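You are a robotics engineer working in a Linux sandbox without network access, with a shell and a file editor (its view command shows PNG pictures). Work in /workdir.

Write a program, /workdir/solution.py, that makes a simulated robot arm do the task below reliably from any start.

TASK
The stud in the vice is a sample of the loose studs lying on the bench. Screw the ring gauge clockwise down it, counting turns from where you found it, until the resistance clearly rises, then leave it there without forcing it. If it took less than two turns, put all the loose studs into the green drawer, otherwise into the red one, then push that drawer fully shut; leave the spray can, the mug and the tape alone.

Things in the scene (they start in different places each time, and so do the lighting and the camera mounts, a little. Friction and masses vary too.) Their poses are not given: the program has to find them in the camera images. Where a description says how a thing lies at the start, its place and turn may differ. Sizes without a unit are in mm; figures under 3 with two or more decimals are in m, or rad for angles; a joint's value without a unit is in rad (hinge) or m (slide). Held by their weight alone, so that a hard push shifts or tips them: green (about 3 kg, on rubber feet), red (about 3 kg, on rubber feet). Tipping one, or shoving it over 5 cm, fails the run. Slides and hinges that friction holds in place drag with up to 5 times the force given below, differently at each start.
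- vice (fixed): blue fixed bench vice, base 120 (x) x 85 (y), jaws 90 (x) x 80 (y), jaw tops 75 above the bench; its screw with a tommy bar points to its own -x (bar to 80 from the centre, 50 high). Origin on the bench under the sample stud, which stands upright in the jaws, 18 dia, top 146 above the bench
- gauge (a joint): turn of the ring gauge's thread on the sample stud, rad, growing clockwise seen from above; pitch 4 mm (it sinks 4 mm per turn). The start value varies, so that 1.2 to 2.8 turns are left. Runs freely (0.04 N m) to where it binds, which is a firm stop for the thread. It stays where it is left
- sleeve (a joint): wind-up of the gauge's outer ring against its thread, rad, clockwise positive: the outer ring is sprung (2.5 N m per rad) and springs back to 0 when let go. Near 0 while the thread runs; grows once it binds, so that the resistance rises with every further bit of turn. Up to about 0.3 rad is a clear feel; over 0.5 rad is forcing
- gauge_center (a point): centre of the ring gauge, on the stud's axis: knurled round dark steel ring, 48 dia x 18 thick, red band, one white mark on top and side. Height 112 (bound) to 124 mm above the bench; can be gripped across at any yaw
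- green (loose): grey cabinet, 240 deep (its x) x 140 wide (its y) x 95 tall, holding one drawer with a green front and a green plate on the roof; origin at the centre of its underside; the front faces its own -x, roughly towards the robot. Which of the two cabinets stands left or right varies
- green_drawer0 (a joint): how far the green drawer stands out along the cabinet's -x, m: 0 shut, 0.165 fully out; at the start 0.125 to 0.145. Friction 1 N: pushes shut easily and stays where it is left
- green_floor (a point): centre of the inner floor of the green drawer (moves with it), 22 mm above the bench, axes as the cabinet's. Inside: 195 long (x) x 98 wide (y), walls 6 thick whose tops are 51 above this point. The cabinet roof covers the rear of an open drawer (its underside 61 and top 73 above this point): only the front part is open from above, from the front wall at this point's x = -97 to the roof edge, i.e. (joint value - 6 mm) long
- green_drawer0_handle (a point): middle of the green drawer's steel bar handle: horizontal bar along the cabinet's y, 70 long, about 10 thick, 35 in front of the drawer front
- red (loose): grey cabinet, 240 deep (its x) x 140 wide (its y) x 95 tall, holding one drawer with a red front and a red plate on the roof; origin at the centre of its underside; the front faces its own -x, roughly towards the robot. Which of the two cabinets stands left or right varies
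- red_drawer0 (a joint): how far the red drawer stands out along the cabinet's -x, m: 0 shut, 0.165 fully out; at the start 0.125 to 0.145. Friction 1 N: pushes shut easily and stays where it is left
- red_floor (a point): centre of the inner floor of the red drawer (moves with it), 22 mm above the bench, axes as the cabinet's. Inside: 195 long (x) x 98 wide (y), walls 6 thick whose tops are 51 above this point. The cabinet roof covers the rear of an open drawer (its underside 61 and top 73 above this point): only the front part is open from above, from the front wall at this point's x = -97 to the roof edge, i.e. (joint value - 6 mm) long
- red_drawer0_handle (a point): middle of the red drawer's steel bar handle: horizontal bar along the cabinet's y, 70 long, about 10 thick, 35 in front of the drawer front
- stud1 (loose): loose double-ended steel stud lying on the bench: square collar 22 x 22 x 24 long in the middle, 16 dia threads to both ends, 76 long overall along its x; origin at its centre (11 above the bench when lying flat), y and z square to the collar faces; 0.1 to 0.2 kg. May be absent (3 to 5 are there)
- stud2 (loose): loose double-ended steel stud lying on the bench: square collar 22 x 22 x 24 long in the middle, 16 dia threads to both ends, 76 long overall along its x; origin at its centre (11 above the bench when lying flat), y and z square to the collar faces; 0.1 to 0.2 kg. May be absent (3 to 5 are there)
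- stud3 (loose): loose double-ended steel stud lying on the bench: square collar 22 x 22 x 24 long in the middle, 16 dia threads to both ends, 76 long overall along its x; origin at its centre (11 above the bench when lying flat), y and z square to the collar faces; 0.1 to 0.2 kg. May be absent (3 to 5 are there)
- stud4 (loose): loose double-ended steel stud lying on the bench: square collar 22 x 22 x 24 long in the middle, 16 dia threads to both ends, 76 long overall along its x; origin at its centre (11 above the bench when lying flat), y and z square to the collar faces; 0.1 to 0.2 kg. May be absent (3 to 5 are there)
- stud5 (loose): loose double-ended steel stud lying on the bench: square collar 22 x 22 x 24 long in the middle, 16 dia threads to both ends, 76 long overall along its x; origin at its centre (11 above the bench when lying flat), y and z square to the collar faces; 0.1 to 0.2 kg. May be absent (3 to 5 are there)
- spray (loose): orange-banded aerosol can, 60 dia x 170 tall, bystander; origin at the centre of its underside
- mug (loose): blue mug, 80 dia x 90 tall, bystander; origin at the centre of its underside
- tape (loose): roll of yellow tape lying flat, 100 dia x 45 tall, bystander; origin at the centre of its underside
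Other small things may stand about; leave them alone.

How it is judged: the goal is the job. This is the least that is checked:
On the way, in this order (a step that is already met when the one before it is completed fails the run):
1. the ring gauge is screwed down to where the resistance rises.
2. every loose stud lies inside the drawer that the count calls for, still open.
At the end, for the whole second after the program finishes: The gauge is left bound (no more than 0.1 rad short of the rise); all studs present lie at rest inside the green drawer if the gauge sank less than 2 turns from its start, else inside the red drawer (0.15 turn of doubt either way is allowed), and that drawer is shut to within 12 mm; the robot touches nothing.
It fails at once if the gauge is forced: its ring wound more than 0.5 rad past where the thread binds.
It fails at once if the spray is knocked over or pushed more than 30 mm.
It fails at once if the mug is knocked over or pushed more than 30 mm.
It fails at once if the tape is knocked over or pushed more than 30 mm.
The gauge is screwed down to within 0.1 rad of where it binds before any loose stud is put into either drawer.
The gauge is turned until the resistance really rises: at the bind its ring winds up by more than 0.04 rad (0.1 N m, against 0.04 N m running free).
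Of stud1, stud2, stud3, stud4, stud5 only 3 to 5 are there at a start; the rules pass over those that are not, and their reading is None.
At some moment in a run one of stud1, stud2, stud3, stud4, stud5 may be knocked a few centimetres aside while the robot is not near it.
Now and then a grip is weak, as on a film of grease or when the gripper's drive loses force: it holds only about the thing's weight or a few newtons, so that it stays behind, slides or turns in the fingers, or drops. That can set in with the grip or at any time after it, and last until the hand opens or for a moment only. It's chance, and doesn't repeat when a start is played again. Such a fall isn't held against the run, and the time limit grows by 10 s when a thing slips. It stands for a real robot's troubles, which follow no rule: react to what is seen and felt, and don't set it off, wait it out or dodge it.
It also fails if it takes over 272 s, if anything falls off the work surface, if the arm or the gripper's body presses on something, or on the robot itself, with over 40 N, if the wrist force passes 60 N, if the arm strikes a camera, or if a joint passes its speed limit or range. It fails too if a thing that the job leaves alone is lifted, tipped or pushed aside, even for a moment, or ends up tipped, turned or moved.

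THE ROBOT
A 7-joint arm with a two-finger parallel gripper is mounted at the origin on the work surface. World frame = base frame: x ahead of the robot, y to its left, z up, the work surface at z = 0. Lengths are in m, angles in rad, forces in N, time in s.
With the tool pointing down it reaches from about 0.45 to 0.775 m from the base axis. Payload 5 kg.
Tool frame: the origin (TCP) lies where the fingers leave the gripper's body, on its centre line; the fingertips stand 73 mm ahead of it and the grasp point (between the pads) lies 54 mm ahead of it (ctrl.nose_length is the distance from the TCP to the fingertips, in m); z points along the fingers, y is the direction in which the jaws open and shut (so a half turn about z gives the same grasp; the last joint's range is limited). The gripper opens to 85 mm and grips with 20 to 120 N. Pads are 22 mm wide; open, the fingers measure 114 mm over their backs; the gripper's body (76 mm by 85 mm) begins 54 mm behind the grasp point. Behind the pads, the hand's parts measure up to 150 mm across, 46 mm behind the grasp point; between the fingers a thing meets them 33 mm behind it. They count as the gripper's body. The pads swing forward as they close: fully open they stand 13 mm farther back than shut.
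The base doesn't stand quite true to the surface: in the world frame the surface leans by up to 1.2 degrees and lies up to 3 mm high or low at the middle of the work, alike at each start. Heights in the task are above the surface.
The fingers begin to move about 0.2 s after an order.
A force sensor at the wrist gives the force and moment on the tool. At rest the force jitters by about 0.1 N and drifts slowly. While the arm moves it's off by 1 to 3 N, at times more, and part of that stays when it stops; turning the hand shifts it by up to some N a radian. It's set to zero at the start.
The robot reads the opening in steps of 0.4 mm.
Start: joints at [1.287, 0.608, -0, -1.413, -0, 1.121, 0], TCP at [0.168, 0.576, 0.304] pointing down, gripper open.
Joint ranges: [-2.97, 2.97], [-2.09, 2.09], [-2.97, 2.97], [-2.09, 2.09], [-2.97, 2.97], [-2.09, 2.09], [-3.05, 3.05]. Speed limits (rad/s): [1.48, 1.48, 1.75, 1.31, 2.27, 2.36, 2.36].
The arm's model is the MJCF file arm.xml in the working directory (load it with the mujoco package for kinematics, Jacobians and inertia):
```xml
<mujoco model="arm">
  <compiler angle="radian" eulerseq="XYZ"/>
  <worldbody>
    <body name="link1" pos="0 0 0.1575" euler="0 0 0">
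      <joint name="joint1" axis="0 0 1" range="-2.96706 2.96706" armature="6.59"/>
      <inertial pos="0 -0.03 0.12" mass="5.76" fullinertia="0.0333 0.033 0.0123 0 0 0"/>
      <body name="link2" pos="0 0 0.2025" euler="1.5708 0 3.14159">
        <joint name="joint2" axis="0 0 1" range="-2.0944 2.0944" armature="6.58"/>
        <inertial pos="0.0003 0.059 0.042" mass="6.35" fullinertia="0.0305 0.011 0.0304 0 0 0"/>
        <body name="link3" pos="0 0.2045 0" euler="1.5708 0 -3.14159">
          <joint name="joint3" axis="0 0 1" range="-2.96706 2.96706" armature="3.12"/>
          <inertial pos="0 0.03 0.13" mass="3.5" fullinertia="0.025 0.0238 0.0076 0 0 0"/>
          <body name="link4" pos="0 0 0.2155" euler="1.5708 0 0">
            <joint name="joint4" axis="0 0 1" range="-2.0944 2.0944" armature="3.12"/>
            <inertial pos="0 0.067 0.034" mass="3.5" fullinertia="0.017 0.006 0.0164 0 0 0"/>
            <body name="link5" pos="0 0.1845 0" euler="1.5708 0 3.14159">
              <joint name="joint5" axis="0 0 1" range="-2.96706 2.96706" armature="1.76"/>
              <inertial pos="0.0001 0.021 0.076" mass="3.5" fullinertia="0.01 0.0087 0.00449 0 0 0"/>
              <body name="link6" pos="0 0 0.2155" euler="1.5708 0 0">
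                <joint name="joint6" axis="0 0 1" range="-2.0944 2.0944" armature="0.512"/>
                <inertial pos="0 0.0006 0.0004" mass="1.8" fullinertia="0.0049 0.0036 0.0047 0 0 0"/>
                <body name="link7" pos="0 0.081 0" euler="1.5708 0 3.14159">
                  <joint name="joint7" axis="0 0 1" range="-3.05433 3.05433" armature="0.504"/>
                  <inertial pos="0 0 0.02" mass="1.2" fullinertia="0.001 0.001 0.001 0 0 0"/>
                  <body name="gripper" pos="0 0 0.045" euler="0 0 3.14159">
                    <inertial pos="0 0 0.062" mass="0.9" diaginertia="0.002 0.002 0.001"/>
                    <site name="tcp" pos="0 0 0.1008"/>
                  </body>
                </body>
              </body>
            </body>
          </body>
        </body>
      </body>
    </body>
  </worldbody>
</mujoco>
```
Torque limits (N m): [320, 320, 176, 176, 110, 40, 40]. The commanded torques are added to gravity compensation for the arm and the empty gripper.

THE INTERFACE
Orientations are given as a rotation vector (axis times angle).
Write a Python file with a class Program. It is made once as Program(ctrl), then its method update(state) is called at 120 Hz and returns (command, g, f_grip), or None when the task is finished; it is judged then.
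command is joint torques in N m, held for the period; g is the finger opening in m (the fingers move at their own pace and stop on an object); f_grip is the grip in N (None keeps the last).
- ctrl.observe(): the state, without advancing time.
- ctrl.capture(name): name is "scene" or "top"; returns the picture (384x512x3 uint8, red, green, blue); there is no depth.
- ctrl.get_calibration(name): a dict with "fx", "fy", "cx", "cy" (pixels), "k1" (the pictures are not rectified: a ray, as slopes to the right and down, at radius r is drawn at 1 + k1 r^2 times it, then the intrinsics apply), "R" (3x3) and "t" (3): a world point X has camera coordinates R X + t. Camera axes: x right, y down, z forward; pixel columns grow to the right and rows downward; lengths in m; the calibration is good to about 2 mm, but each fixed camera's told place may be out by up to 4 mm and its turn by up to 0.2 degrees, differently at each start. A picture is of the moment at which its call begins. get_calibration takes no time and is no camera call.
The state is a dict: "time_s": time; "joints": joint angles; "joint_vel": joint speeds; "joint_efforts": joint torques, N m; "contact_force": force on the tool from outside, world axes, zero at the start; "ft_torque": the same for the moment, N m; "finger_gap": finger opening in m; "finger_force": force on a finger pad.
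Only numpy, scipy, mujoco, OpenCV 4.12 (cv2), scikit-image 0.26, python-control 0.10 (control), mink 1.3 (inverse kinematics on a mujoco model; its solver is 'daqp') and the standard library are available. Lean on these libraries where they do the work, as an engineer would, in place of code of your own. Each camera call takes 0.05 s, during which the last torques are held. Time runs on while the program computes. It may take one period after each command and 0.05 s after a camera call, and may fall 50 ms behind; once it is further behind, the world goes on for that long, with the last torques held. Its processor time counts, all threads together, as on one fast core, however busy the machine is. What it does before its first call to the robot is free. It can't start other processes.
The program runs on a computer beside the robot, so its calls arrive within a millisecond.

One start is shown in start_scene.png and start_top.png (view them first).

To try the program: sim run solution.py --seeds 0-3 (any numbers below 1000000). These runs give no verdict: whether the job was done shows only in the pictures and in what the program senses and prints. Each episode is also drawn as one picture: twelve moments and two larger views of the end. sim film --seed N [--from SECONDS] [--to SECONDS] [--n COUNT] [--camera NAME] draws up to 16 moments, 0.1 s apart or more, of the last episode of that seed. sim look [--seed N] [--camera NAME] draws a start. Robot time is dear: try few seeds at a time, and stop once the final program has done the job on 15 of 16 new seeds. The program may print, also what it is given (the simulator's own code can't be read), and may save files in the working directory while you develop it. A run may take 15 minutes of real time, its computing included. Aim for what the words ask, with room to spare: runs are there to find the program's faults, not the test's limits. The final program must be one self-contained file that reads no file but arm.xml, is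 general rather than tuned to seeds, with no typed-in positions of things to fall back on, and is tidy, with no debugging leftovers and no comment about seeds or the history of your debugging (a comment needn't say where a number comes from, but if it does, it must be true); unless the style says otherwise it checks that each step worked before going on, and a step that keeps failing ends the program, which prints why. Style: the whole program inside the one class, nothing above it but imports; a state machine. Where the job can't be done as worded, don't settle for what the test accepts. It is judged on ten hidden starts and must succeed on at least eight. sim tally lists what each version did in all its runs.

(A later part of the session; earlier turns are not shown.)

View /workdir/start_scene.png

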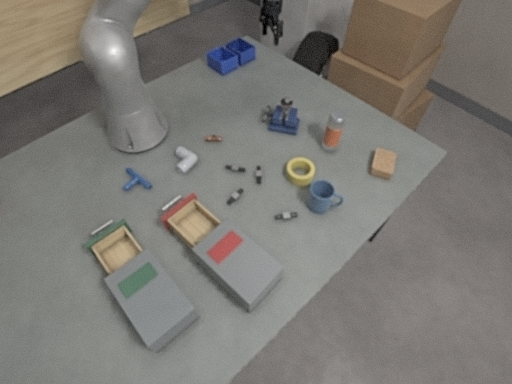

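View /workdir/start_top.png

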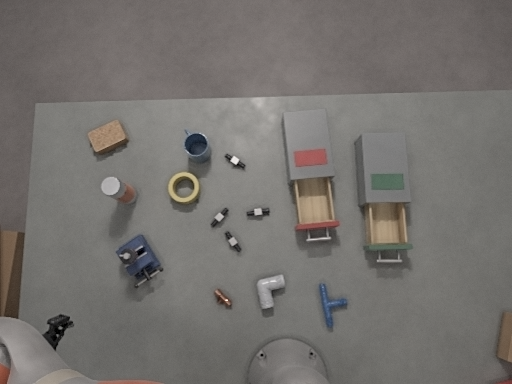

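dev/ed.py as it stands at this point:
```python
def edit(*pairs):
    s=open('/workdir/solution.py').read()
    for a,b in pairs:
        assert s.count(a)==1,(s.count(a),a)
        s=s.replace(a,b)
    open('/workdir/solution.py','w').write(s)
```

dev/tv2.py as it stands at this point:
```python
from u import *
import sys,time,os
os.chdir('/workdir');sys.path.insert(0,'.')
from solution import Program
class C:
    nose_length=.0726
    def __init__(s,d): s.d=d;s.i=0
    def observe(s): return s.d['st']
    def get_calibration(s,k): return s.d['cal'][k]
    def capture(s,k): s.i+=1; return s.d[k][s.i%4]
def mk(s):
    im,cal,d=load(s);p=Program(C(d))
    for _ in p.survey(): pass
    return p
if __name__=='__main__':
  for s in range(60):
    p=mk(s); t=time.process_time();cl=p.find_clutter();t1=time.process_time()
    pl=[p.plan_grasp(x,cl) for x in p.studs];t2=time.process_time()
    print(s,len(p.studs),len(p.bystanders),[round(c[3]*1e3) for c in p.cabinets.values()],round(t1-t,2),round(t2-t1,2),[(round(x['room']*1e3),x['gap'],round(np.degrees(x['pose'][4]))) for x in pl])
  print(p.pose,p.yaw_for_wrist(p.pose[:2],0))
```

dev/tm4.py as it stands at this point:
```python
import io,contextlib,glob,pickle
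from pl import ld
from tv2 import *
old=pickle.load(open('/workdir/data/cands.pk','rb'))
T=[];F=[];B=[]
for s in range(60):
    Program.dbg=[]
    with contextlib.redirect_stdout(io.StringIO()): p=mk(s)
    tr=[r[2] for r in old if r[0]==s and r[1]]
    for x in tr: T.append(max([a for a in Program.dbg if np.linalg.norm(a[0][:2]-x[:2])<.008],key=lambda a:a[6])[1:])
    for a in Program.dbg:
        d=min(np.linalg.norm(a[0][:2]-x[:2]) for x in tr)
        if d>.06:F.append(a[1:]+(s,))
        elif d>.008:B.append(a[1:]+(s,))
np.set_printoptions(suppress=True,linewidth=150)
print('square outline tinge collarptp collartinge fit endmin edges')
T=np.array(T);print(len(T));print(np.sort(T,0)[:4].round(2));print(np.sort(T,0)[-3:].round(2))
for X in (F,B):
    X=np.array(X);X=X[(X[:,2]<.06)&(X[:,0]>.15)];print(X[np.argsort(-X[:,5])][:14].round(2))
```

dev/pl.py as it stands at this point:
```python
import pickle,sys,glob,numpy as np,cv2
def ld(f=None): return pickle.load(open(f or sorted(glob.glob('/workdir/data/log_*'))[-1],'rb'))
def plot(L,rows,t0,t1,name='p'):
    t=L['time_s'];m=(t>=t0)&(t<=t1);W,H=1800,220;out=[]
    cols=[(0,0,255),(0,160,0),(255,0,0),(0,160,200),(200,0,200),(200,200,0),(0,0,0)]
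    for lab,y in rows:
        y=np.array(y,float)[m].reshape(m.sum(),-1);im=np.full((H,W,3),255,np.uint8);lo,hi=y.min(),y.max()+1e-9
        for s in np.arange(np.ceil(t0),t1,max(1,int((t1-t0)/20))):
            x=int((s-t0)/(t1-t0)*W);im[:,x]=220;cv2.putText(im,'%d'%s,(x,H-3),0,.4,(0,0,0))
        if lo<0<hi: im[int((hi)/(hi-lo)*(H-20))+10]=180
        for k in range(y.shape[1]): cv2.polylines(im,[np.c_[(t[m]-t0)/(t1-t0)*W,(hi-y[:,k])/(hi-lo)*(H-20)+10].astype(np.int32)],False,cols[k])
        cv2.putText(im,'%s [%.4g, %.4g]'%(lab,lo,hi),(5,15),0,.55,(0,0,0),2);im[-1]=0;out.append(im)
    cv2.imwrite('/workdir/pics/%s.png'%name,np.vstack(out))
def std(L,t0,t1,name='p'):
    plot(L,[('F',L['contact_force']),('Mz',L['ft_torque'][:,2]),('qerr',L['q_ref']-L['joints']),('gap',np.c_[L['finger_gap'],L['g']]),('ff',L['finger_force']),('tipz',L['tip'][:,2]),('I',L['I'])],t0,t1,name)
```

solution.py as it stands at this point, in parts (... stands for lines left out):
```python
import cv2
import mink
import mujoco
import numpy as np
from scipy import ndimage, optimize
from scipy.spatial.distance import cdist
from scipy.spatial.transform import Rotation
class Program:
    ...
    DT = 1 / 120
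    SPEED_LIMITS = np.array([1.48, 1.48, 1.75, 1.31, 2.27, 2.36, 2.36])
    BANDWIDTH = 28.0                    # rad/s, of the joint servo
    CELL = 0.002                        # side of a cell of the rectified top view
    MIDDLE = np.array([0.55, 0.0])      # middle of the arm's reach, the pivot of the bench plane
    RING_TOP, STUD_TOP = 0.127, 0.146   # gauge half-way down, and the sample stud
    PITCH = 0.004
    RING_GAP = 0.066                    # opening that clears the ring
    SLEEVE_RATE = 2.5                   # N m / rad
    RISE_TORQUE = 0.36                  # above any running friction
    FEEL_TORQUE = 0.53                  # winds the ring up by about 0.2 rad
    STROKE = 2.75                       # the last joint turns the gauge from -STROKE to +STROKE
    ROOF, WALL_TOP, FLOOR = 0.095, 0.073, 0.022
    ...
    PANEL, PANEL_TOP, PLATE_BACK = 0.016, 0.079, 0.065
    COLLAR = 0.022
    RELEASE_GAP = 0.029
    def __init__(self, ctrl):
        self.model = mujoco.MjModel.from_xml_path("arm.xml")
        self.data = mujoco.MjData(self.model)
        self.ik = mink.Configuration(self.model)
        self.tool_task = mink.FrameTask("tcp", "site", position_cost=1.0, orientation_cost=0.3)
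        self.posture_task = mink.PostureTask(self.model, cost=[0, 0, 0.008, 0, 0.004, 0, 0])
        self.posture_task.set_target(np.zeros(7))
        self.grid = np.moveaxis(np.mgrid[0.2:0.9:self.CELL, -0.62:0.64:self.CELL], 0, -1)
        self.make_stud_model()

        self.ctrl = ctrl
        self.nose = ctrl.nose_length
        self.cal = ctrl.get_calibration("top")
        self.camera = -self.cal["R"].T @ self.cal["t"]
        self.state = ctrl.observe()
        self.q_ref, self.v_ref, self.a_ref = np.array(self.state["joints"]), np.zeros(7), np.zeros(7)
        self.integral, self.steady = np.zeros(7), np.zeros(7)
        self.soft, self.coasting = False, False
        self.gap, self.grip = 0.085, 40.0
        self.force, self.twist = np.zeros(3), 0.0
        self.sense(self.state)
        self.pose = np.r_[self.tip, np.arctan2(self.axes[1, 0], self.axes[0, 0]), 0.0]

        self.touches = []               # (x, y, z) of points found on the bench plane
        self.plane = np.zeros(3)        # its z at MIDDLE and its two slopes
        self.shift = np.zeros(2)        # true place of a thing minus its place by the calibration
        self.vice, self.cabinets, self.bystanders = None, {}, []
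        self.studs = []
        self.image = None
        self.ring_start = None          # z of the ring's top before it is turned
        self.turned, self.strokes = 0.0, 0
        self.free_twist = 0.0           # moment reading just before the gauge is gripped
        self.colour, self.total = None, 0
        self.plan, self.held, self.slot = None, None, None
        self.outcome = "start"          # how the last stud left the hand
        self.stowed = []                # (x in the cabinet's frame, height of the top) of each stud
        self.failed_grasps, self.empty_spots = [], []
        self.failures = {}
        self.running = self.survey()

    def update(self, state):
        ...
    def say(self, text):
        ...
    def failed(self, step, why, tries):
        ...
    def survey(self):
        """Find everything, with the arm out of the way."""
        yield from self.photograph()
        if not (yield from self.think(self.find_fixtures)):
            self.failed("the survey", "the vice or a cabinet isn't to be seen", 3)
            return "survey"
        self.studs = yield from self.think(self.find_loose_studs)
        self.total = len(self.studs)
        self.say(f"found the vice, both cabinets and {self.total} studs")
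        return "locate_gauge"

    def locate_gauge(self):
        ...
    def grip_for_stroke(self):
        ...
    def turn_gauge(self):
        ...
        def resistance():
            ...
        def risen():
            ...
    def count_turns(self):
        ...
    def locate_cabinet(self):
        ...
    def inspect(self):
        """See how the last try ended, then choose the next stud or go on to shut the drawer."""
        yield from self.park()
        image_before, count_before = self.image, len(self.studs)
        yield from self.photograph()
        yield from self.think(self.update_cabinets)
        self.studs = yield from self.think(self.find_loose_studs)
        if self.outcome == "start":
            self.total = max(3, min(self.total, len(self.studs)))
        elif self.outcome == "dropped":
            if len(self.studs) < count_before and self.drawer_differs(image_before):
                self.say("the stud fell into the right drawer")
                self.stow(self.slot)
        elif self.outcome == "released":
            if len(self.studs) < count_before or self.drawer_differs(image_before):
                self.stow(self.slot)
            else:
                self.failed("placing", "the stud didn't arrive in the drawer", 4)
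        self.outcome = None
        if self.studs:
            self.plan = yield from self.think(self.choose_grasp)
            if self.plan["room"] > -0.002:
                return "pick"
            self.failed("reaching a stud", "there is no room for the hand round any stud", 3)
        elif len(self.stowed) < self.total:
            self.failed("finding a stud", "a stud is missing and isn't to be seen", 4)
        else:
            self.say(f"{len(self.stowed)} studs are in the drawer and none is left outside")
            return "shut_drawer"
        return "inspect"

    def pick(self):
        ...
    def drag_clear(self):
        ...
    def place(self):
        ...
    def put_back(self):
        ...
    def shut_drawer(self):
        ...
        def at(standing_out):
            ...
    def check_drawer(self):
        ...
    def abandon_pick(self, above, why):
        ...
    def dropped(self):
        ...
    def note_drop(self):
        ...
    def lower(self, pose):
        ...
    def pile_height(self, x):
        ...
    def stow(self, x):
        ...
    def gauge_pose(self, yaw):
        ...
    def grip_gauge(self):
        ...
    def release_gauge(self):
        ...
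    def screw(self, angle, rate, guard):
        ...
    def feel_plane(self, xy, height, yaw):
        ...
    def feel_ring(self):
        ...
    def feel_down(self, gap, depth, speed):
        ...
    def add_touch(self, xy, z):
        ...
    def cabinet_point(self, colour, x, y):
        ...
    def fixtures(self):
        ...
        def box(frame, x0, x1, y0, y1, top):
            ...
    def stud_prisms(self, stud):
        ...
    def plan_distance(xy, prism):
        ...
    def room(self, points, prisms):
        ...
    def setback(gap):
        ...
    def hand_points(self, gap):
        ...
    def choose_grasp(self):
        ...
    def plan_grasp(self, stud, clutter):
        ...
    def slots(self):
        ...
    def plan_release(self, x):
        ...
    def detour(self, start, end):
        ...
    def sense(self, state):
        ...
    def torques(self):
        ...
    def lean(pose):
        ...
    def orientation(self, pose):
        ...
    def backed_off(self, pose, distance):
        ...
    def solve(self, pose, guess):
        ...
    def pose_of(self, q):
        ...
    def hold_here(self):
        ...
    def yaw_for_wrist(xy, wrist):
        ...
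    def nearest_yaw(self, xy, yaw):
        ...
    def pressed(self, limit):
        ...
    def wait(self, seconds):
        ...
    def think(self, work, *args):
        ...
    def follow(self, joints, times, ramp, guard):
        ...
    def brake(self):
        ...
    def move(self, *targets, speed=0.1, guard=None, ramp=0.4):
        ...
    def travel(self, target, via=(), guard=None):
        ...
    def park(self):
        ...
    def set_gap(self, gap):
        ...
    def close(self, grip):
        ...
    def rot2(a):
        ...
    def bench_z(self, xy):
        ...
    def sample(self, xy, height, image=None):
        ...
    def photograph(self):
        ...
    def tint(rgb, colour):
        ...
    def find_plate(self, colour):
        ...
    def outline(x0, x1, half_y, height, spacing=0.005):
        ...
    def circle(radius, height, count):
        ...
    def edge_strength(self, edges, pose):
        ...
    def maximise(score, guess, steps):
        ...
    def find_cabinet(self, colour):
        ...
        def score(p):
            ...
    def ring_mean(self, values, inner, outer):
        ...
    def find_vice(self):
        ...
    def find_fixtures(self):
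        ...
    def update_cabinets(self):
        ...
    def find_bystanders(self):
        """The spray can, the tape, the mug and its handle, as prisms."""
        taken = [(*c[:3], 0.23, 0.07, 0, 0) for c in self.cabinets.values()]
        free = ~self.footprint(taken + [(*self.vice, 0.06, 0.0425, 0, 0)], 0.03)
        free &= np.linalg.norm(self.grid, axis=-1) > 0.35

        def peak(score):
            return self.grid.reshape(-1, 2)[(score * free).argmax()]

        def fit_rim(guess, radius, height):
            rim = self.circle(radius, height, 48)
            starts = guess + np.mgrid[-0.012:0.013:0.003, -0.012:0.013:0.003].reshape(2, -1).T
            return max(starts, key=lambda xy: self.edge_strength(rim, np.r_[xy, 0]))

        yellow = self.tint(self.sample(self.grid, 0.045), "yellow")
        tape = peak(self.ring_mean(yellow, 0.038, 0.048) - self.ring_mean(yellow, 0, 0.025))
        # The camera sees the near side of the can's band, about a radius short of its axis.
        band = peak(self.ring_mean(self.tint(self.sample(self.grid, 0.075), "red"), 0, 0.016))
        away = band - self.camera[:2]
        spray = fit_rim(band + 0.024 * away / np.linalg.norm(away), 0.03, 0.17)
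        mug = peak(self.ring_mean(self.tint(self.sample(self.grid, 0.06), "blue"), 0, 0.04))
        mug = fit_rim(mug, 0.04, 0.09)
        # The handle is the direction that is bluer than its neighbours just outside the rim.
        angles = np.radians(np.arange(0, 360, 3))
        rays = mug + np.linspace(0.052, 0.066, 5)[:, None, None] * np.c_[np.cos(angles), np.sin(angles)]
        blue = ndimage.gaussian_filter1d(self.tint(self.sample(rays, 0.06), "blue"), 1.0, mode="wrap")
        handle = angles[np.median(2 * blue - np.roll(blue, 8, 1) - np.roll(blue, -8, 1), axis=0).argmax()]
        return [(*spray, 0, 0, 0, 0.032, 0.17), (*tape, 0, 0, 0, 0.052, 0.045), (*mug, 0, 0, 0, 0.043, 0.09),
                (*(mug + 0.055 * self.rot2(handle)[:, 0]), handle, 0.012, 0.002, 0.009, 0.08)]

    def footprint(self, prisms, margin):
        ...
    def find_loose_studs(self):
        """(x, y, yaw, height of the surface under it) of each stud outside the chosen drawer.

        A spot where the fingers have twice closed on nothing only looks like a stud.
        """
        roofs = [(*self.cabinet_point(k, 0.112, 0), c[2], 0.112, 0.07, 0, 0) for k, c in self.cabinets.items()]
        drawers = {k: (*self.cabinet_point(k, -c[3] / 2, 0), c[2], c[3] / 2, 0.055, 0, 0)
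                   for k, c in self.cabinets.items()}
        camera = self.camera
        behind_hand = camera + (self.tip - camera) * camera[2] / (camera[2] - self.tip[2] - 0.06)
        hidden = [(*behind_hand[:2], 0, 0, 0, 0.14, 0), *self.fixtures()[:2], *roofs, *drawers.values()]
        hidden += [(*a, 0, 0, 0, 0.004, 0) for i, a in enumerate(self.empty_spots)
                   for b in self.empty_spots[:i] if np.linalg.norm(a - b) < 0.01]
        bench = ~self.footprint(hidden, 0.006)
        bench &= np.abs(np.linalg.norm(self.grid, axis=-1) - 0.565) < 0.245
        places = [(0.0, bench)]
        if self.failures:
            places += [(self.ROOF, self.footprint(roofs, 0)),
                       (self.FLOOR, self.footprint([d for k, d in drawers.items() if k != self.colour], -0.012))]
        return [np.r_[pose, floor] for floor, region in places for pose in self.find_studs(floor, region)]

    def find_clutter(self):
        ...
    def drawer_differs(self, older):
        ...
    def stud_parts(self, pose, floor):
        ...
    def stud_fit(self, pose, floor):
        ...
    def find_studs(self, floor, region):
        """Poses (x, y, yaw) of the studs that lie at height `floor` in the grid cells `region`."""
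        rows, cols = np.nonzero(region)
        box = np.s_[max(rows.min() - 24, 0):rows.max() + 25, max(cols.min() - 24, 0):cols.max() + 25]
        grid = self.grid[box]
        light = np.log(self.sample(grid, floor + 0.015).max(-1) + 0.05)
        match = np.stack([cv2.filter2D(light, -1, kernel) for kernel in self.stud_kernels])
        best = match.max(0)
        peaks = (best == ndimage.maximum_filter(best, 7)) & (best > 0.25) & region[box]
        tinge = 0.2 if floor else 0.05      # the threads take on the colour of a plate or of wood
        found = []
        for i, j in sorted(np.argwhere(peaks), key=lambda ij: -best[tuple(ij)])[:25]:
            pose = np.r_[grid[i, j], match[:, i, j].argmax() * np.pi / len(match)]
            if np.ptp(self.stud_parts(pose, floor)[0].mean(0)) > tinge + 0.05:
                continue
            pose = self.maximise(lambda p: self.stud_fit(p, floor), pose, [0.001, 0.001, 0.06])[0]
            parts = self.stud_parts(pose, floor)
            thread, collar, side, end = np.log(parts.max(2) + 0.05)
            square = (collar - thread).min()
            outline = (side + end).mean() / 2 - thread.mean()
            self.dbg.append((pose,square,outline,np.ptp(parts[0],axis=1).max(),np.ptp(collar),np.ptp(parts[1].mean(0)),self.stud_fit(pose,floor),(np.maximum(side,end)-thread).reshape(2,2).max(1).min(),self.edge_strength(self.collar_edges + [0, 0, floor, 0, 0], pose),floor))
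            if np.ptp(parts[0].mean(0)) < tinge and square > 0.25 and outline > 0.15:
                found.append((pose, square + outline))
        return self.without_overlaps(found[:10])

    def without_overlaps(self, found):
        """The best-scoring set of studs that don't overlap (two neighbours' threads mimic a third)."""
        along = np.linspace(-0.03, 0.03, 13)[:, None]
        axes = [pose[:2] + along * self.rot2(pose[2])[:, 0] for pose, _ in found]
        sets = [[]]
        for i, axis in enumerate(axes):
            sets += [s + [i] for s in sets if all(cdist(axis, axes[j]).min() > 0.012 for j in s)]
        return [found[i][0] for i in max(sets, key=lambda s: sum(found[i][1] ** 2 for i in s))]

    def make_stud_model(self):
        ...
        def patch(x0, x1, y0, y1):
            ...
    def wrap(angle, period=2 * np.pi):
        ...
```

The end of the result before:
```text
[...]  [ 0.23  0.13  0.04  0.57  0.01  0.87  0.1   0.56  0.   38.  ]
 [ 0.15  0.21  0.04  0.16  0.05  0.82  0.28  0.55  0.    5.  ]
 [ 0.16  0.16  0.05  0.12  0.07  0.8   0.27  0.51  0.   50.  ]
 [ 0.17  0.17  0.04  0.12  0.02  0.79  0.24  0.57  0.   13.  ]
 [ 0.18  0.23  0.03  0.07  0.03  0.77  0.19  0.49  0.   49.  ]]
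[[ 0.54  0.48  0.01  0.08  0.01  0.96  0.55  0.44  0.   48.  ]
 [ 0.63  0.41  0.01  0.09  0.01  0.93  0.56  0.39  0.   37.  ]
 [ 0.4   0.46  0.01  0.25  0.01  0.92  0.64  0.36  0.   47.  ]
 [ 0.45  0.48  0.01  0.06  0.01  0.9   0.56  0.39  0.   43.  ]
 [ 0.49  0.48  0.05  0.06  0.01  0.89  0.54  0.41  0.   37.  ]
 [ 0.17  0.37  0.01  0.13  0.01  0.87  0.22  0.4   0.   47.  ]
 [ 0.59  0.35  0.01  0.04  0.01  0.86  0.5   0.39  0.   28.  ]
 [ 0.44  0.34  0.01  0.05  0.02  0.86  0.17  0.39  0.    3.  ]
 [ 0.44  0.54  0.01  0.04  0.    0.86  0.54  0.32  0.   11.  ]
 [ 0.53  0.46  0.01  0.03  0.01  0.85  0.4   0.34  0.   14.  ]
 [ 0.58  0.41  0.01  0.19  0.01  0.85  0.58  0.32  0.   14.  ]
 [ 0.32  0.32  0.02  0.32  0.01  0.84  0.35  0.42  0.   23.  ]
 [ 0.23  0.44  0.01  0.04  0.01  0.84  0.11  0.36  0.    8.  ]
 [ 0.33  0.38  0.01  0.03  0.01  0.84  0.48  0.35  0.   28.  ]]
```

```bash
cd /workdir/dev; python - <<'E'
from ed import edit
s=open('../solution.py').read()
def between(a,b): return s[s.index(a):s.index(b)]
edit((between('''            pose = self.maximise(lambda p: self.stud_fit''','''        return self.without'''),'''            pose, fit = self.maximise(lambda p: self.stud_fit(p, floor), pose, [0.001, 0.001, 0.06])
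            parts = self.stud_parts(pose, floor)
            thread, collar = np.log(parts[:2].max(2) + 0.05)
            # Unlike a handle bar or an edge, a collar is evenly bright in all four quadrants.
            likeness = fit + (collar - thread).min() - 0.5 * np.ptp(collar)
            self.dbg.append((pose,likeness,np.ptp(parts[0], axis=1).max(),floor))
            if likeness > least_likeness and np.ptp(parts[0], axis=1).max() < tinge:
                found.append((pose, fit - 0.8))
'''),
('sum(found[i][1] ** 2 for i in s)','sum(found[i][1] for i in s)'),
('''        tinge = 0.2 if floor else 0.05      # the threads take on the colour of a plate or of wood
''','''        tinge = 0.25 if floor else 0.06     # the threads take on the colour of a plate or of wood
        least_likeness = 1.3 - 0.07 * self.failures.get("finding a stud", 0)
'''),
('self.without_overlaps(found[:10])','self.without_overlaps(found[:12])'),
('''        if self.outcome == "start":
            self.total = max(3, min(self.total, len(self.studs)))
        elif self.outcome == "dropped":''','''        if self.outcome == "dropped":'''),
('self.outcome = "start"          #','self.outcome = None             #'),
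('''        self.total = len(self.studs)
        self.say(f"found the vice, both cabinets and {self.total} studs")''','''        self.total = max(len(self.studs), 3)
        self.say(f"found the vice, both cabinets and {len(self.studs)} studs")'''),
('''        roofs = [(*self.cabinet_point(k, 0.112, 0), c[2], 0.112, 0.07, 0, 0) for k, c in self.cabinets.items()]
''','''        roofs = [(*self.cabinet_point(k, 0.112, 0), c[2], 0.112, 0.07, 0, 0)
                 for k, c in self.cabinets.items()]
'''),
('''            places += [(self.ROOF, self.footprint(roofs, 0)),
                       (self.FLOOR, self.footprint([d for k, d in drawers.items() if k != self.colour], -0.012))]''',
'''            others = [drawer for k, drawer in drawers.items() if k != self.colour]
            places += [(self.ROOF, self.footprint(roofs, 0)), (self.FLOOR, self.footprint(others, -0.012))]'''),
('''(*tape, 0, 0, 0, 0.052, 0.045), (*mug, 0, 0, 0, 0.043, 0.09),
''','''(*tape, 0, 0, 0, 0.052, 0.045),
                (*mug, 0, 0, 0, 0.043, 0.09),
'''),
)
E
cat > tm5.py <<'E'
import io,contextlib,glob,pickle
from pl import ld
from tv2 import *
old=pickle.load(open('/workdir/data/cands.pk','rb'))
T=[];F=[]
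for s in range(60):
    Program.dbg=[]
    with contextlib.redirect_stdout(io.StringIO()): p=mk(s)
    p.failures={'a':1};Program.dbg=[];st=p.find_loose_studs()
    tr=[r[2] for r in old if r[0]==s and r[1]]
    if len(tr)!=len(st) or any(min(np.linalg.norm(x[:2]-y[:2]) for y in tr)>.008 for x in st): print('BAD',s)
    for x in tr: T.append(max(a[1] for a in Program.dbg if np.linalg.norm(a[0][:2]-x[:2])<.008))
    F+=[(a[1],a[3]) for a in Program.dbg if min(np.linalg.norm(a[0][:2]-x[:2]) for x in tr)>.06 and a[2]<(.25 if a[3] else .06)]
print(np.sort(T)[:8].round(2),np.round(sorted(F)[-6:],2).tolist())
for f,s,c in zip(sorted(glob.glob('/workdir/data/log_*')),(10,8),('green','red')):
    d=ld(f);p=mk(s);p.cal=d['cal'];p.colour=c;p.failures={'a':1};p.tip=d['L']['tip'][-1];o=[];Program.dbg=[]
    for P in d['P'][1:10]:
        p.image=P['im'].astype(np.float32);p.plane=P['plane'];p.shift=P['shift'];p.update_cabinets()
        o.append([round(x[3]*1e3) for x in p.find_loose_studs()])
    print(o,[(round(float(a[1]),2),round(float(a[2]),2),a[3]) for a in Program.dbg if a[3] and a[1]>1])
E
python tm5.py; sed -i '/self.dbg/d' ../solution.py; sed -n 296,815p ../solution.py
```

```text
BAD 15
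BAD 39
[1.41 1.58 1.61 1.63 1.64 1.65 1.66 1.66] [[1.22, 0.1], [1.24, 0.1], [1.28, 0.02], [1.31, 0.1], [1.47, 0.1], [1.66, 0.1]]
[  0.5 s] found the vice, both cabinets and 3 studs
[[0, 0, 0], [0, 0, 0], [0, 0, 95], [0, 95, 22], [95, 22], [95, 22], [95], [95], [95]] [(1.82, 0.16, 0.095), (1.83, 0.15, 0.095), (2.21, 0.12, 0.022), (1.83, 0.16, 0.095), (2.21, 0.12, 0.022), (1.0, 0.24, 0.022), (1.83, 0.16, 0.095), (2.17, 0.11, 0.022), (1.82, 0.15, 0.095), (1.84, 0.15, 0.095), (1.83, 0.16, 0.095)]
[  0.5 s] found the vice, both cabinets and 3 studs
[[0, 0, 0], [0, 0, 0], [0, 0, 95], [0, 95, 22], [95, 22], [95, 22], [22], [], []] [(2.76, 0.07, 0.095), (2.76, 0.07, 0.095), (2.76, 0.07, 0.095), (2.61, 0.1, 0.022), (2.76, 0.07, 0.095), (2.76, 0.07, 0.095), (2.62, 0.1, 0.022), (2.76, 0.07, 0.095), (2.6, 0.1, 0.022), (2.61, 0.1, 0.022)]
        return "put_back"

    def put_back(self):
        """Lay the stud down where it was taken from, to grip it afresh."""
        pose = self.plan["pose"]
        above = self.backed_off(pose, 0.06)
        yield from self.travel(above, via=self.detour(self.pose[:2], pose[:2]), guard=self.dropped)
        yield from self.lower(pose)
        if self.dropped():
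            return self.note_drop()
        yield from self.set_gap(self.plan["gap"])
        yield from self.move(above)
        return "inspect"

    def shut_drawer(self):
        """Push the handle with the shut fingers until the drawer stops."""
        _, _, yaw, out = self.cabinets[self.colour]
        yaw = self.nearest_yaw(self.cabinet_point(self.colour, -out, 0), yaw)

        def at(standing_out):
            xy = self.cabinet_point(self.colour, -standing_out - self.PANEL - 0.051, 0)
            return np.r_[xy, self.bench_z(xy) + 0.038, yaw, 0]

        self.gap = 0.0
        yield from self.travel(at(out + 0.018) + [0, 0, 0.045, 0, 0])
        if (yield from self.move(at(out + 0.018), speed=0.03, guard=self.pressed(8))):
            self.failed("shutting the drawer", "the fingers met something before the handle", 4)
            return "check_drawer"
        guard = self.pressed(15)
        if not (yield from self.move(at(0.012), speed=0.04, guard=guard)):
            yield from self.move(at(-0.012), speed=0.012, guard=guard, ramp=0.15)
        yield from self.move(self.pose - np.r_[self.rot2(self.cabinets[self.colour][2]) @ (0.015, 0), 0, 0, 0])
        return "check_drawer"

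    def check_drawer(self):
        """Move clear and see that the drawer is shut."""
        yield from self.park()
        yield from self.photograph()
        if not (yield from self.think(self.update_cabinets)):
            self.failed("checking the drawer", "the drawer front isn't to be seen", 3)
            return "check_drawer"
        out = self.cabinets[self.colour][3]
        if out > 0.006:
            self.failed("shutting the drawer", f"the drawer stands {out * 1000:.0f} mm out", 4)
            return "shut_drawer"
        self.say(f"done: the {self.colour} drawer is shut (seen {out * 1000:.0f} mm out)")
        return None

    # ------------------------------------------------------------------ handling

    def abandon_pick(self, above, why):
        self.failed_grasps.append(self.plan["pose"])
        yield from self.move(above)
        self.failed("picking", f"{why}: the stud isn't as it was seen", 8)
        return "inspect"

    def dropped(self):
        return self.state["finger_gap"] < 0.012

    def note_drop(self):
        self.failed("carrying", "the stud slipped out of the fingers", 6)
        self.outcome = "dropped"
        return "inspect"

    def lower(self, pose):
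        """Bring the held stud down slowly; True if it met something on the way."""
        if self.dropped():
            return False
        pressed = self.pressed(6)
        hit = yield from self.move(pose, speed=0.03, guard=lambda: pressed() or self.dropped())
        if hit:
            yield from self.move(self.pose + [0, 0, 0.001, 0, 0], ramp=0.15)
        return hit

    def pile_height(self, x):
        return max([top for other, top in self.stowed if abs(other - x) < 0.018], default=self.FLOOR)

    def stow(self, x):
        self.stowed.append((x, min(self.pile_height(x), self.FLOOR + self.COLLAR) + self.COLLAR))

    def gauge_pose(self, yaw):
        return np.r_[self.vice[:2], self.bench_z(self.vice[:2]) + 0.097, yaw, 0]

    def grip_gauge(self):
        """Close on the ring with the arm giving way to it; True if the ring is held."""
        yield from self.wait(0.15)
        self.free_twist = self.twist
        self.soft = True
        while self.gap > 0.042:
            self.gap -= 0.035 * self.DT
            yield
        return abs((yield from self.close(50.0)) - 0.048) < 0.005

    def release_gauge(self):
        if self.soft:
            yield from self.set_gap(self.RING_GAP)
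            self.soft = False
            self.hold_here()

    def screw(self, angle, rate, guard):
        """Turn the wrist clockwise while sinking with the thread; True if the guard stopped it."""
        end = self.solve(self.pose - [0, 0, self.PITCH * angle / (2 * np.pi), 0, 0], self.q_ref)
        end[6] = self.q_ref[6] + angle
        stopped = yield from self.follow([self.q_ref, end], [0, abs(angle) / rate + 1e-3], 0.25, guard)
        self.pose = self.pose_of(self.q_ref)
        return stopped

    def feel_plane(self, xy, height, yaw):
        """Touch a level face of known height with the shut fingers, to fix the bench plane."""
        pose = np.r_[xy, self.bench_z(xy) + height, yaw, 0]
        yield from self.travel(pose + [0, 0, 0.022, 0, 0])
        z = yield from self.feel_down(0.0, 0.04, 0.012)
        if z is not None:
            self.add_touch(xy, z - height)
        return z is not None

    def feel_ring(self):
        """The z at which the fingertips, astride the sample stud, meet the top of the ring."""
        pose = self.gauge_pose(self.yaw_for_wrist(self.vice[:2], -self.STROKE)) + [0, 0, 0.041, 0, 0]
        for _ in range(3):
            yield from self.move(np.r_[pose[:3], self.pose[3:]], pose)
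            z = yield from self.feel_down(0.028, 0.023, 0.008)
            if z is not None and z < pose[2] - 0.002:
                return z
            yield from self.set_gap(self.RING_GAP)
        raise RuntimeError("the top of the gauge wasn't felt")

    def feel_down(self, gap, depth, speed):
        """Sink until the fingertips touch, and come back up; returns the z of the touch, or None."""
        start = self.pose.copy()
        yield from self.set_gap(gap)
        hit = yield from self.move(start - [0, 0, depth, 0, 0], speed=speed, guard=self.pressed(6), ramp=0.2)
        z = self.tip[2] if hit else None
        yield from self.move(start)
        return z

    def add_touch(self, xy, z):
        """Refit the bench plane to all touches, with a weak pull towards level."""
        self.touches.append(np.r_[xy, z])
        points = np.array(self.touches)
        rows = np.vstack([np.c_[np.ones(len(points)), points[:, :2] - self.MIDDLE],
                          np.diag([0.25, 0.06, 0.06])])
        self.plane = np.linalg.lstsq(rows, np.r_[points[:, 2], 0, 0, 0], rcond=None)[0]

    # ------------------------------------------------------------------ planning

    def cabinet_point(self, colour, x, y):
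        cabinet = self.cabinets[colour]
        return cabinet[:2] + self.rot2(cabinet[2]) @ (x, y)

    def fixtures(self):
        """Everything but the studs, as upright prisms: x, y, yaw, half sides, rounding, height."""
        def box(frame, x0, x1, y0, y1, top):
            centre = frame[:2] + self.rot2(frame[2]) @ ((x0 + x1) / 2, (y0 + y1) / 2)
            return (*centre, frame[2], (x1 - x0) / 2, (y1 - y0) / 2, 0, top)

        vice = self.vice
        prisms = [box(vice, -0.06, 0.06, -0.0425, 0.0425, 0.03), box(vice, -0.045, 0.045, -0.04, 0.04, 0.075),
                  box(vice, -0.086, -0.074, -0.048, 0.048, 0.056), box(vice, -0.08, 0, -0.008, 0.008, 0.058),
                  (*vice, 0, 0, 0.024, 0.133), (*vice, 0, 0, 0.009, self.STUD_TOP)]
        for c in self.cabinets.values():
            front = -c[3]
            prisms += [box(c, 0, 0.224, -0.07, 0.07, self.ROOF),
                       box(c, front, 0, 0.049, 0.055, self.WALL_TOP),
                       box(c, front, 0, -0.055, -0.049, self.WALL_TOP),
                       box(c, front, front + 0.006, -0.055, 0.055, self.WALL_TOP),
                       box(c, front - self.PANEL, front, -0.066, 0.066, self.PANEL_TOP),
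                       box(c, front - self.PANEL - 0.04, front - self.PANEL, -0.037, 0.037, 0.065)]
        return prisms + self.bystanders

    def stud_prisms(self, stud):
        return [(*stud[:3], 0.038, 0.008, 0, stud[3] + 0.019), (*stud[:3], 0.012, 0.011, 0, stud[3] + 0.022)]

    @staticmethod
    def plan_distance(xy, prism):
        """Signed distance, seen from above, from points to a prism."""
        x, y, yaw, half_x, half_y, rounding, _ = prism
        dx, dy = xy[..., 0] - x, xy[..., 1] - y
        u = np.abs(dx * np.cos(yaw) + dy * np.sin(yaw)) - half_x
        v = np.abs(dy * np.cos(yaw) - dx * np.sin(yaw)) - half_y
        return np.hypot(np.maximum(u, 0), np.maximum(v, 0)) + np.minimum(np.maximum(u, v), 0) - rounding

    def room(self, points, prisms):
        """Least distance from each set of world points (sets, points, 3) to the prisms."""
        height = points[..., 2] - self.bench_z(points[..., :2])
        least = np.full(len(points), 0.05)
        for prism in prisms:
            if self.plan_distance(points[0, 0], prism) < 0.16:
                apart = np.maximum(self.plan_distance(points, prism), height - prism[6])
                least = np.minimum(least, apart.min(1))
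        return least

    @staticmethod
    def setback(gap):
        """How far the pads stand behind their shut place at an opening: 13 mm when fully open."""
        return 0.0572 - np.sqrt(0.0575 ** 2 - (gap / 2 - 0.0057) ** 2)

    def hand_points(self, gap):
        """Points on the hand's outside in the tool's axes, from the shut fingertips."""
        back = np.r_[0:0.11:0.006]
        stations = [0, 0.020, 0.046, 0.054, 0.093, 0.11]
        half_y = np.interp(back, stations, [gap / 2 + 0.0145] * 2 + [gap / 2 + 0.0325] * 2 + [0.067, 0.06])
        half_x = np.interp(back, stations, [0.011, 0.011, 0.0195, 0.0195, 0.0195, 0.0195])
        points = [(sx * x, sy * y, -h - self.setback(gap)) for h, x, y in zip(back, half_x, half_y)
                  for sx in (-1, -0.5, 0, 0.5, 1) for sy in (-1, 1)]
        points += [(0.038 * np.cos(a), 0.0425 * np.sin(a), -h) for a in np.arange(16) * np.pi / 8
                   for h in (0.073, 0.09, 0.11, 0.13, 0.15)]
        return np.array(points)

    def choose_grasp(self):
        """The best grasp on any stud, so that hemmed-in studs wait until their neighbours are gone."""
        clutter = self.find_clutter()
        return max((self.plan_grasp(stud, clutter) for stud in self.studs), key=lambda p: p["merit"])

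    def plan_grasp(self, stud, clutter):
        """The grasp with room for the hand; wide open, upright and on the collar if possible."""
        prisms = self.fixtures() + [p for s in self.studs if s is not stud for p in self.stud_prisms(s)]
        near = clutter[np.linalg.norm(clutter - stud[:2], axis=1) < 0.06]
        clutter = [(*xy, 0, 0, 0, 0.003, 0.025) for xy in near[::1 + len(near) // 30]]
        surface = self.bench_z(stud[:2]) + stud[3]
        yaw = self.nearest_yaw(stud[:2], stud[2])
        centre, along = np.r_[stud[:2], surface + self.COLLAR / 2], np.array([np.cos(yaw), np.sin(yaw), 0])
        hands = {gap: self.hand_points(gap) for gap in (0.046, 0.039, 0.033)}
        plans, clouds = [], []
        for roll in np.radians([0, 8, -8, 16, -16, 24, -24]):
            axes = self.orientation(np.r_[stud[:2], surface, yaw, roll])
            for gap, hand in hands.items():
                hand = hand @ axes.T
                # The tool's axis passes through the stud's, and the lower fingertip touches down.
                depth = (self.COLLAR / 2 + hand[:, 2].min()) / -axes[2, 2]
                for slide, drag in ((0, 0), (0.007, 0), (-0.007, 0), (0.027, 0.035), (-0.027, -0.035)):
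                    tip = centre + depth * axes[:, 2] + slide * along
                    pose = np.r_[tip, yaw, roll]
                    cloud = hand + tip + [0, 0, 0.002]
                    clouds.append(np.vstack([cloud, cloud[::3] - 0.04 * axes[:, 2], cloud[::3] + drag * along,
                                             centre + 2.2 * drag * along]))
                    misses = sum(np.abs(pose - p)[[0, 1, 4]].max() < 0.005 for p in self.failed_grasps)
                    cost = (0.012 * abs(roll) + 0.35 * abs(slide) + 0.3 * abs(drag)
                            + 0.3 * (0.046 - gap) + 0.004 * misses)
                    plans.append(dict(stud=stud, pose=pose, gap=gap, drag=drag * along, merit=-cost))
        clouds = np.array(clouds)
        for plan, room, spare in zip(plans, self.room(clouds, prisms), self.room(clouds[:, :80], clutter)):
            plan["room"] = room
            plan["merit"] += min(room, 0.008) + 3 * min(room, 0.003) + 0.5 * np.clip(spare, -0.003, 0.005)
        return max(plans, key=lambda p: p["merit"])

    def slots(self):
        """Places along the drawer to try in turn: three studs side by side, the rest on top."""
        front = 0.006 - self.cabinets[self.colour][3]
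        order = front + np.array([0.089, 0.033, 0.061, 0.084, 0.038]) + 0.3 * (-front - 0.122)
        return np.roll(order, -len(self.stowed))

    def plan_release(self, x):
        """The lowest hand pose that clears the drawer, with the stud lying across it at x."""
        xy = self.cabinet_point(self.colour, x, 0)
        yaw = self.cabinets[self.colour][2] + np.pi / 2
        prisms = self.fixtures() + [(*self.cabinet_point(self.colour, other, 0), yaw, 0.038, 0.011, 0, top)
                                    for other, top in self.stowed if abs(other - x) >= 0.018]
        lowest = min(self.pile_height(x), self.FLOOR + self.COLLAR) - 0.002
        yaw = self.nearest_yaw(xy, yaw)
        hand = self.hand_points(self.RELEASE_GAP)
        poses, clouds = [], []
        for height in np.arange(lowest, 0.1, 0.002):
            for roll in np.radians([0, 6, -6, 12, -12, 18, -18]):
                pose = np.r_[xy, self.bench_z(xy) + height + self.COLLAR / 2, yaw, roll]
                axes = self.orientation(pose)
                pose[:3] -= axes @ self.held
                poses.append(pose)
                clouds.append(hand @ axes.T + pose[:3])
        fits = self.room(np.array(clouds), prisms) > 0.0035
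        return min(zip(poses, fits), key=lambda p: (not p[1], p[0][2] + 0.02 * abs(p[0][4])))[0]

    def detour(self, start, end):
        """Way points that lead round the front of the other drawer if it is in the way."""
        other = "red" if self.colour == "green" else "green"
        frame = self.cabinets[other]
        here, there = (self.rot2(-frame[2]) @ (xy - frame[:2]) for xy in (start, end))
        if here[1] * there[1] > 0 or min(abs(here[1]), abs(there[1])) < 0.07:
            return []
        front = -frame[3] - self.PANEL - 0.065
        return [self.cabinet_point(other, front, side * 0.09) for side in np.sign([here[1], there[1]])]

    # ------------------------------------------------------------------ motion

    def sense(self, state):
        self.state = state
        self.data.qpos[:] = state["joints"]
        self.data.qvel[:] = self.v_ref
        mujoco.mj_forward(self.model, self.data)
        self.axes = self.data.site_xmat[0].reshape(3, 3).copy()
        self.tip = self.data.site_xpos[0] + self.nose * self.axes[:, 2]
        self.force += 0.5 * (state["contact_force"] - self.force)
        self.twist += 0.5 * (state["ft_torque"][2] - self.twist)

    def torques(self):
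        """Stiff joint servo, or, while the gauge is held, a hand that is stiff only in its turn."""
        if self.coasting:
            return self.steady
        model, data = self.model, self.data
        error, rate_error = self.q_ref - self.state["joints"], self.v_ref - self.state["joint_vel"]
        inertia = np.zeros((7, 7))
        mujoco.mj_fullM(model, data, inertia)
        w = self.BANDWIDTH
        if self.soft:
            jacobian = np.zeros((6, 7))
            mujoco.mj_jac(model, data, jacobian[:3], jacobian[3:], self.tip - 0.02 * self.axes[:, 2],
                          model.site_bodyid[0])
            spring = jacobian.T @ np.diag([250, 250, 1000, 40, 40, 300]) @ jacobian
            spring[2, 2] += 300
            damper = jacobian.T @ np.diag([60, 60, 150, 4, 4, 18]) @ jacobian + 3 * inertia
            damper[2, 2] += 30
            feedback = spring @ error + damper @ rate_error
        else:
            self.integral = np.clip(self.integral + inertia @ error * w ** 3 / 8 * self.DT, -6, 6)
            feedback = inertia @ (w * w * error + 1.6 * w * rate_error) + self.integral
            self.steady += 0.05 * (self.integral - self.steady)
        moving = data.qfrc_bias.copy()
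        data.qvel[:] = 0
        mujoco.mj_forward(model, data)
        return inertia @ self.a_ref + moving - data.qfrc_bias + feedback

    @staticmethod
    def lean(pose):
        """How far the hand's top must lean outwards (or inwards, if negative) to reach a pose."""
        x, y, z, yaw, roll = pose
        hand, shoulder = 0.3, 0.36                  # from wrist to fingertips; the shoulder's height
        spans = np.array([0.428, 0.795])            # usable range from shoulder to wrist
        wrist = np.hypot(x + hand * np.sin(roll) * np.sin(yaw), y - hand * np.sin(roll) * np.cos(yaw))
        reach = np.sqrt(spans ** 2 - min(z + hand - shoulder, 0.3) ** 2)
        return np.arcsin(np.clip((np.clip(wrist, *reach) - wrist) / hand, -0.7, 0.7))

    def orientation(self, pose):
        tangent = np.array([-pose[1], pose[0], 0]) / np.hypot(*pose[:2])
        upright = Rotation.from_euler("ZX", [pose[3], np.pi + pose[4]])
        return (Rotation.from_rotvec(self.lean(pose) * tangent) * upright).as_matrix()

    def backed_off(self, pose, distance):
        return pose - distance * np.r_[self.orientation(pose)[:, 2], 0, 0]

    def solve(self, pose, guess):
        """Joint angles for a hand pose, near a guess."""
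        axes = self.orientation(pose)
        self.tool_task.set_target(mink.SE3.from_rotation_and_translation(
            mink.SO3.from_matrix(axes), pose[:3] - self.nose * axes[:, 2]))
        self.ik.update(guess)
        for _ in range(25):
            step = mink.solve_ik(self.ik, [self.tool_task, self.posture_task], 1.0, "daqp", damping=1e-6)
            self.ik.integrate_inplace(step, 1.0)
            if np.abs(step).max() < 2e-3:
                break
        if np.linalg.norm(self.tool_task.compute_error(self.ik)[:3]) > 0.003:
            raise RuntimeError(f"the place {pose[:3].round(3)} is out of reach")
        return self.ik.q

    def pose_of(self, q):
        """The hand pose at joint angles that lie near the present pose but for the wrist's turn."""
        self.ik.update(q)
        tool = self.ik.get_transform_frame_to_world("tcp", "site").as_matrix()
        tip = tool[:3, 3] + self.nose * tool[:3, 2]
        rough = self.yaw_for_wrist(tip[:2], q[6])
        return np.r_[tip, rough + self.wrap(np.arctan2(tool[1, 0], tool[0, 0]) - rough), self.pose[4]]

    def hold_here(self):
        self.q_ref = np.array(self.state["joints"])
        self.pose = self.pose_of(self.q_ref)

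    @staticmethod
    def yaw_for_wrist(xy, wrist):
        """The yaw of the upright hand at xy when the last joint stands at `wrist`."""
        return np.arctan2(xy[1], xy[0]) - wrist

    def nearest_yaw(self, xy, yaw):
        """Of the two yaws that give the same grasp, the one nearer the wrist's middle."""
        middle = self.yaw_for_wrist(xy, 0)
        return middle + self.wrap(yaw - middle, np.pi)

    def pressed(self, limit):
        """A guard that fires when the force on the hand has changed by `limit` from now."""
        zero = self.force.copy()
        return lambda: np.linalg.norm(self.force - zero) > limit

    def wait(self, seconds):
        for _ in range(round(seconds / self.DT)):
            yield

    def think(self, work, *args):
        """Do slow work. The last torques are held meanwhile, so they must be the steady ones."""
        self.coasting = True
        yield
        result = work(*args)
        yield
        self.coasting = False
        self.q_ref = np.array(self.state["joints"])
        return result

    def follow(self, joints, times, ramp, guard):
        """Run through timed joint angles, smoothed over `ramp`; True if the guard stopped it."""
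        window = np.hanning(round(ramp / self.DT) + 2)
        ticks = np.arange(-len(window), times[-1] / self.DT + len(window)) * self.DT
        path = np.array([np.convolve(np.interp(ticks, times, angles), window / window.sum(), "valid")
                         for angles in np.transpose(joints)]).T
        speeds = np.gradient(path, self.DT, axis=0)
        for self.q_ref, self.v_ref, self.a_ref in zip(path, speeds, np.gradient(speeds, self.DT, axis=0)):
            yield
            if guard is not None and guard():
                yield from self.brake()
                return True
        self.v_ref, self.a_ref = np.zeros(7), np.zeros(7)
        return False

    def brake(self):
        ticks = 1 + int(np.max(np.abs(self.v_ref) / [5, 5, 5, 5, 10, 10, 20]) / self.DT)
        self.a_ref = -self.v_ref / (ticks * self.DT)
        for _ in range(ticks):
            self.v_ref = self.v_ref + self.a_ref * self.DT
            self.q_ref = self.q_ref + self.v_ref * self.DT
            yield
        self.v_ref, self.a_ref = np.zeros(7), np.zeros(7)

    def move(self, *targets, speed=0.1, guard=None, ramp=0.4):
        """Move along straight lines through hand poses; True if the guard stopped the move."""
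        poses, joints, times = [self.pose], [self.q_ref], [0.0]
        for start, end in zip((self.pose,) + targets, targets):
            count = int(np.max(np.abs(end - start) / [0.025, 0.025, 0.025, 0.4, 0.15])) + 1
            for pose in np.linspace(start, end, count + 1)[1:]:
                q, step = self.solve(pose, joints[-1]), pose[:3] - poses[-1][:3]
                times.append(times[-1] + max(np.linalg.norm(step) / speed, abs(step[2]) / 0.2, 1e-3,
                                             np.max(np.abs(q - joints[-1]) / (0.72 * self.SPEED_LIMITS))))
                poses.append(pose)
                joints.append(q)
                if len(poses) % 4 == 0:
                    yield
        stopped = yield from self.follow(joints, times, ramp, guard)
        self.pose = self.pose_of(self.q_ref) if stopped else targets[-1].copy()
        return stopped

    def travel(self, target, via=(), guard=None):
        """Go up, across above everything near the way, and down to a pose."""
        corners = np.array([self.pose[:2], *via, target[:2]])
        way = np.vstack([np.linspace(a, b, 25) for a, b in zip(corners, corners[1:])])
        # Swing round the base where the straight line would pass too close to it.
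        radius = np.linalg.norm(way, axis=1, keepdims=True)
        if not len(via):
            way *= np.maximum(radius, min(radius[0, 0], radius[-1, 0])) / radius
        tallest = max([p[6] for p in self.fixtures() if self.plan_distance(way, p).min() < 0.09] + [0.05])
        z = max(self.bench_z(way).max() + tallest + 0.035, min(self.pose[2], target[2]))
        share = np.r_[0, np.cumsum(np.linalg.norm(np.diff(way, axis=0), axis=1) + 1e-9)]
        share /= share[-1]
        across = np.c_[way, np.interp(share, [0, 1], [max(z, self.pose[2]), max(z, target[2])]),
                       self.pose[3:] + share[:, None] * (target - self.pose)[3:]]
        keep = np.arange(len(way)) % 25 % 3 == 0
        return (yield from self.move(*across[keep], target, speed=0.45, guard=guard, ramp=0.5))

    def park(self):
        """Swing to the right, out of the top camera's view of the work."""
        xy = 0.52 * self.rot2(-1.05)[:, 0]
        yield from self.travel(np.r_[xy, 0.22, self.yaw_for_wrist(xy, 0), 0])

    def set_gap(self, gap):
        self.gap = gap
        for _ in range(round(2.5 / self.DT)):
            if abs(self.state["finger_gap"] - gap) < 0.002:
                break
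            yield
        yield from self.wait(0.1)

    def close(self, grip):
        """Close the fingers until they stand still; returns the opening."""
        self.gap, self.grip = 0.0, grip
        gaps = []
        while len(gaps) < 55 or (np.ptp(gaps[-20:]) > 0.0005 and len(gaps) < 300):
            gaps.append(self.state["finger_gap"])
            yield
        return gaps[-1]

    # ------------------------------------------------------------------ pictures

    @staticmethod
    def rot2(a):
        return np.array([[np.cos(a), -np.sin(a)], [np.sin(a), np.cos(a)]])

    def bench_z(self, xy):
        """World height of the bench under xy."""
        return self.plane[0] + (np.asarray(xy) - self.MIDDLE) @ self.plane[1:]

    def sample(self, xy, height, image=None):
        """Colours in the top picture of the points xy, lying `height` above the bench."""
        cal = self.cal
        z = self.bench_z(xy) + height
        cam = np.concatenate([xy - self.shift, z[..., None]], -1) @ cal["R"].T + cal["t"]
        ray = cam[..., :2] / cam[..., 2:]
        ray *= 1 + cal["k1"] * (ray ** 2).sum(-1, keepdims=True)
        pix = (ray * [cal["fx"], cal["fy"]] + [cal["cx"], cal["cy"]]).astype(np.float32)
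        image = self.image if image is None else image
        out = cv2.remap(image, pix.reshape(-1, pix.shape[-2], 2), None, cv2.INTER_LINEAR,
                        borderMode=cv2.BORDER_REPLICATE)
        return out.reshape(xy.shape[:-1] + (3,))

    def photograph(self):
        """Average a few top pictures, with colours scaled so that the bench is (1, 1, 1)."""
        yield from self.wait(0.5)
        frames = yield from self.think(lambda: [self.ctrl.capture("top") for _ in range(3)])
        yield from self.wait(0.2)
        self.image = np.mean(frames, axis=0, dtype=np.float32)
        self.image /= np.median(self.sample(self.grid[::8, ::8], 0.0), axis=(0, 1))

    @staticmethod
    def tint(rgb, colour):
        """How strongly each pixel shows the colour; 0 or less for grey."""
        r, g, b = np.moveaxis(rgb, -1, 0)
        if colour == "red":
            return np.minimum(r - g, r - 2 * g + b)
        if colour == "green":
            return np.minimum(g - r, 2 * (g - b))
        if colour == "yellow":
            return np.minimum(r, g) - b
        return np.minimum(b - r, 2 * (b - g))

    def find_plate(self, colour):
        """Centre and direction of the short side of a roof's coloured plate, or None."""
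```

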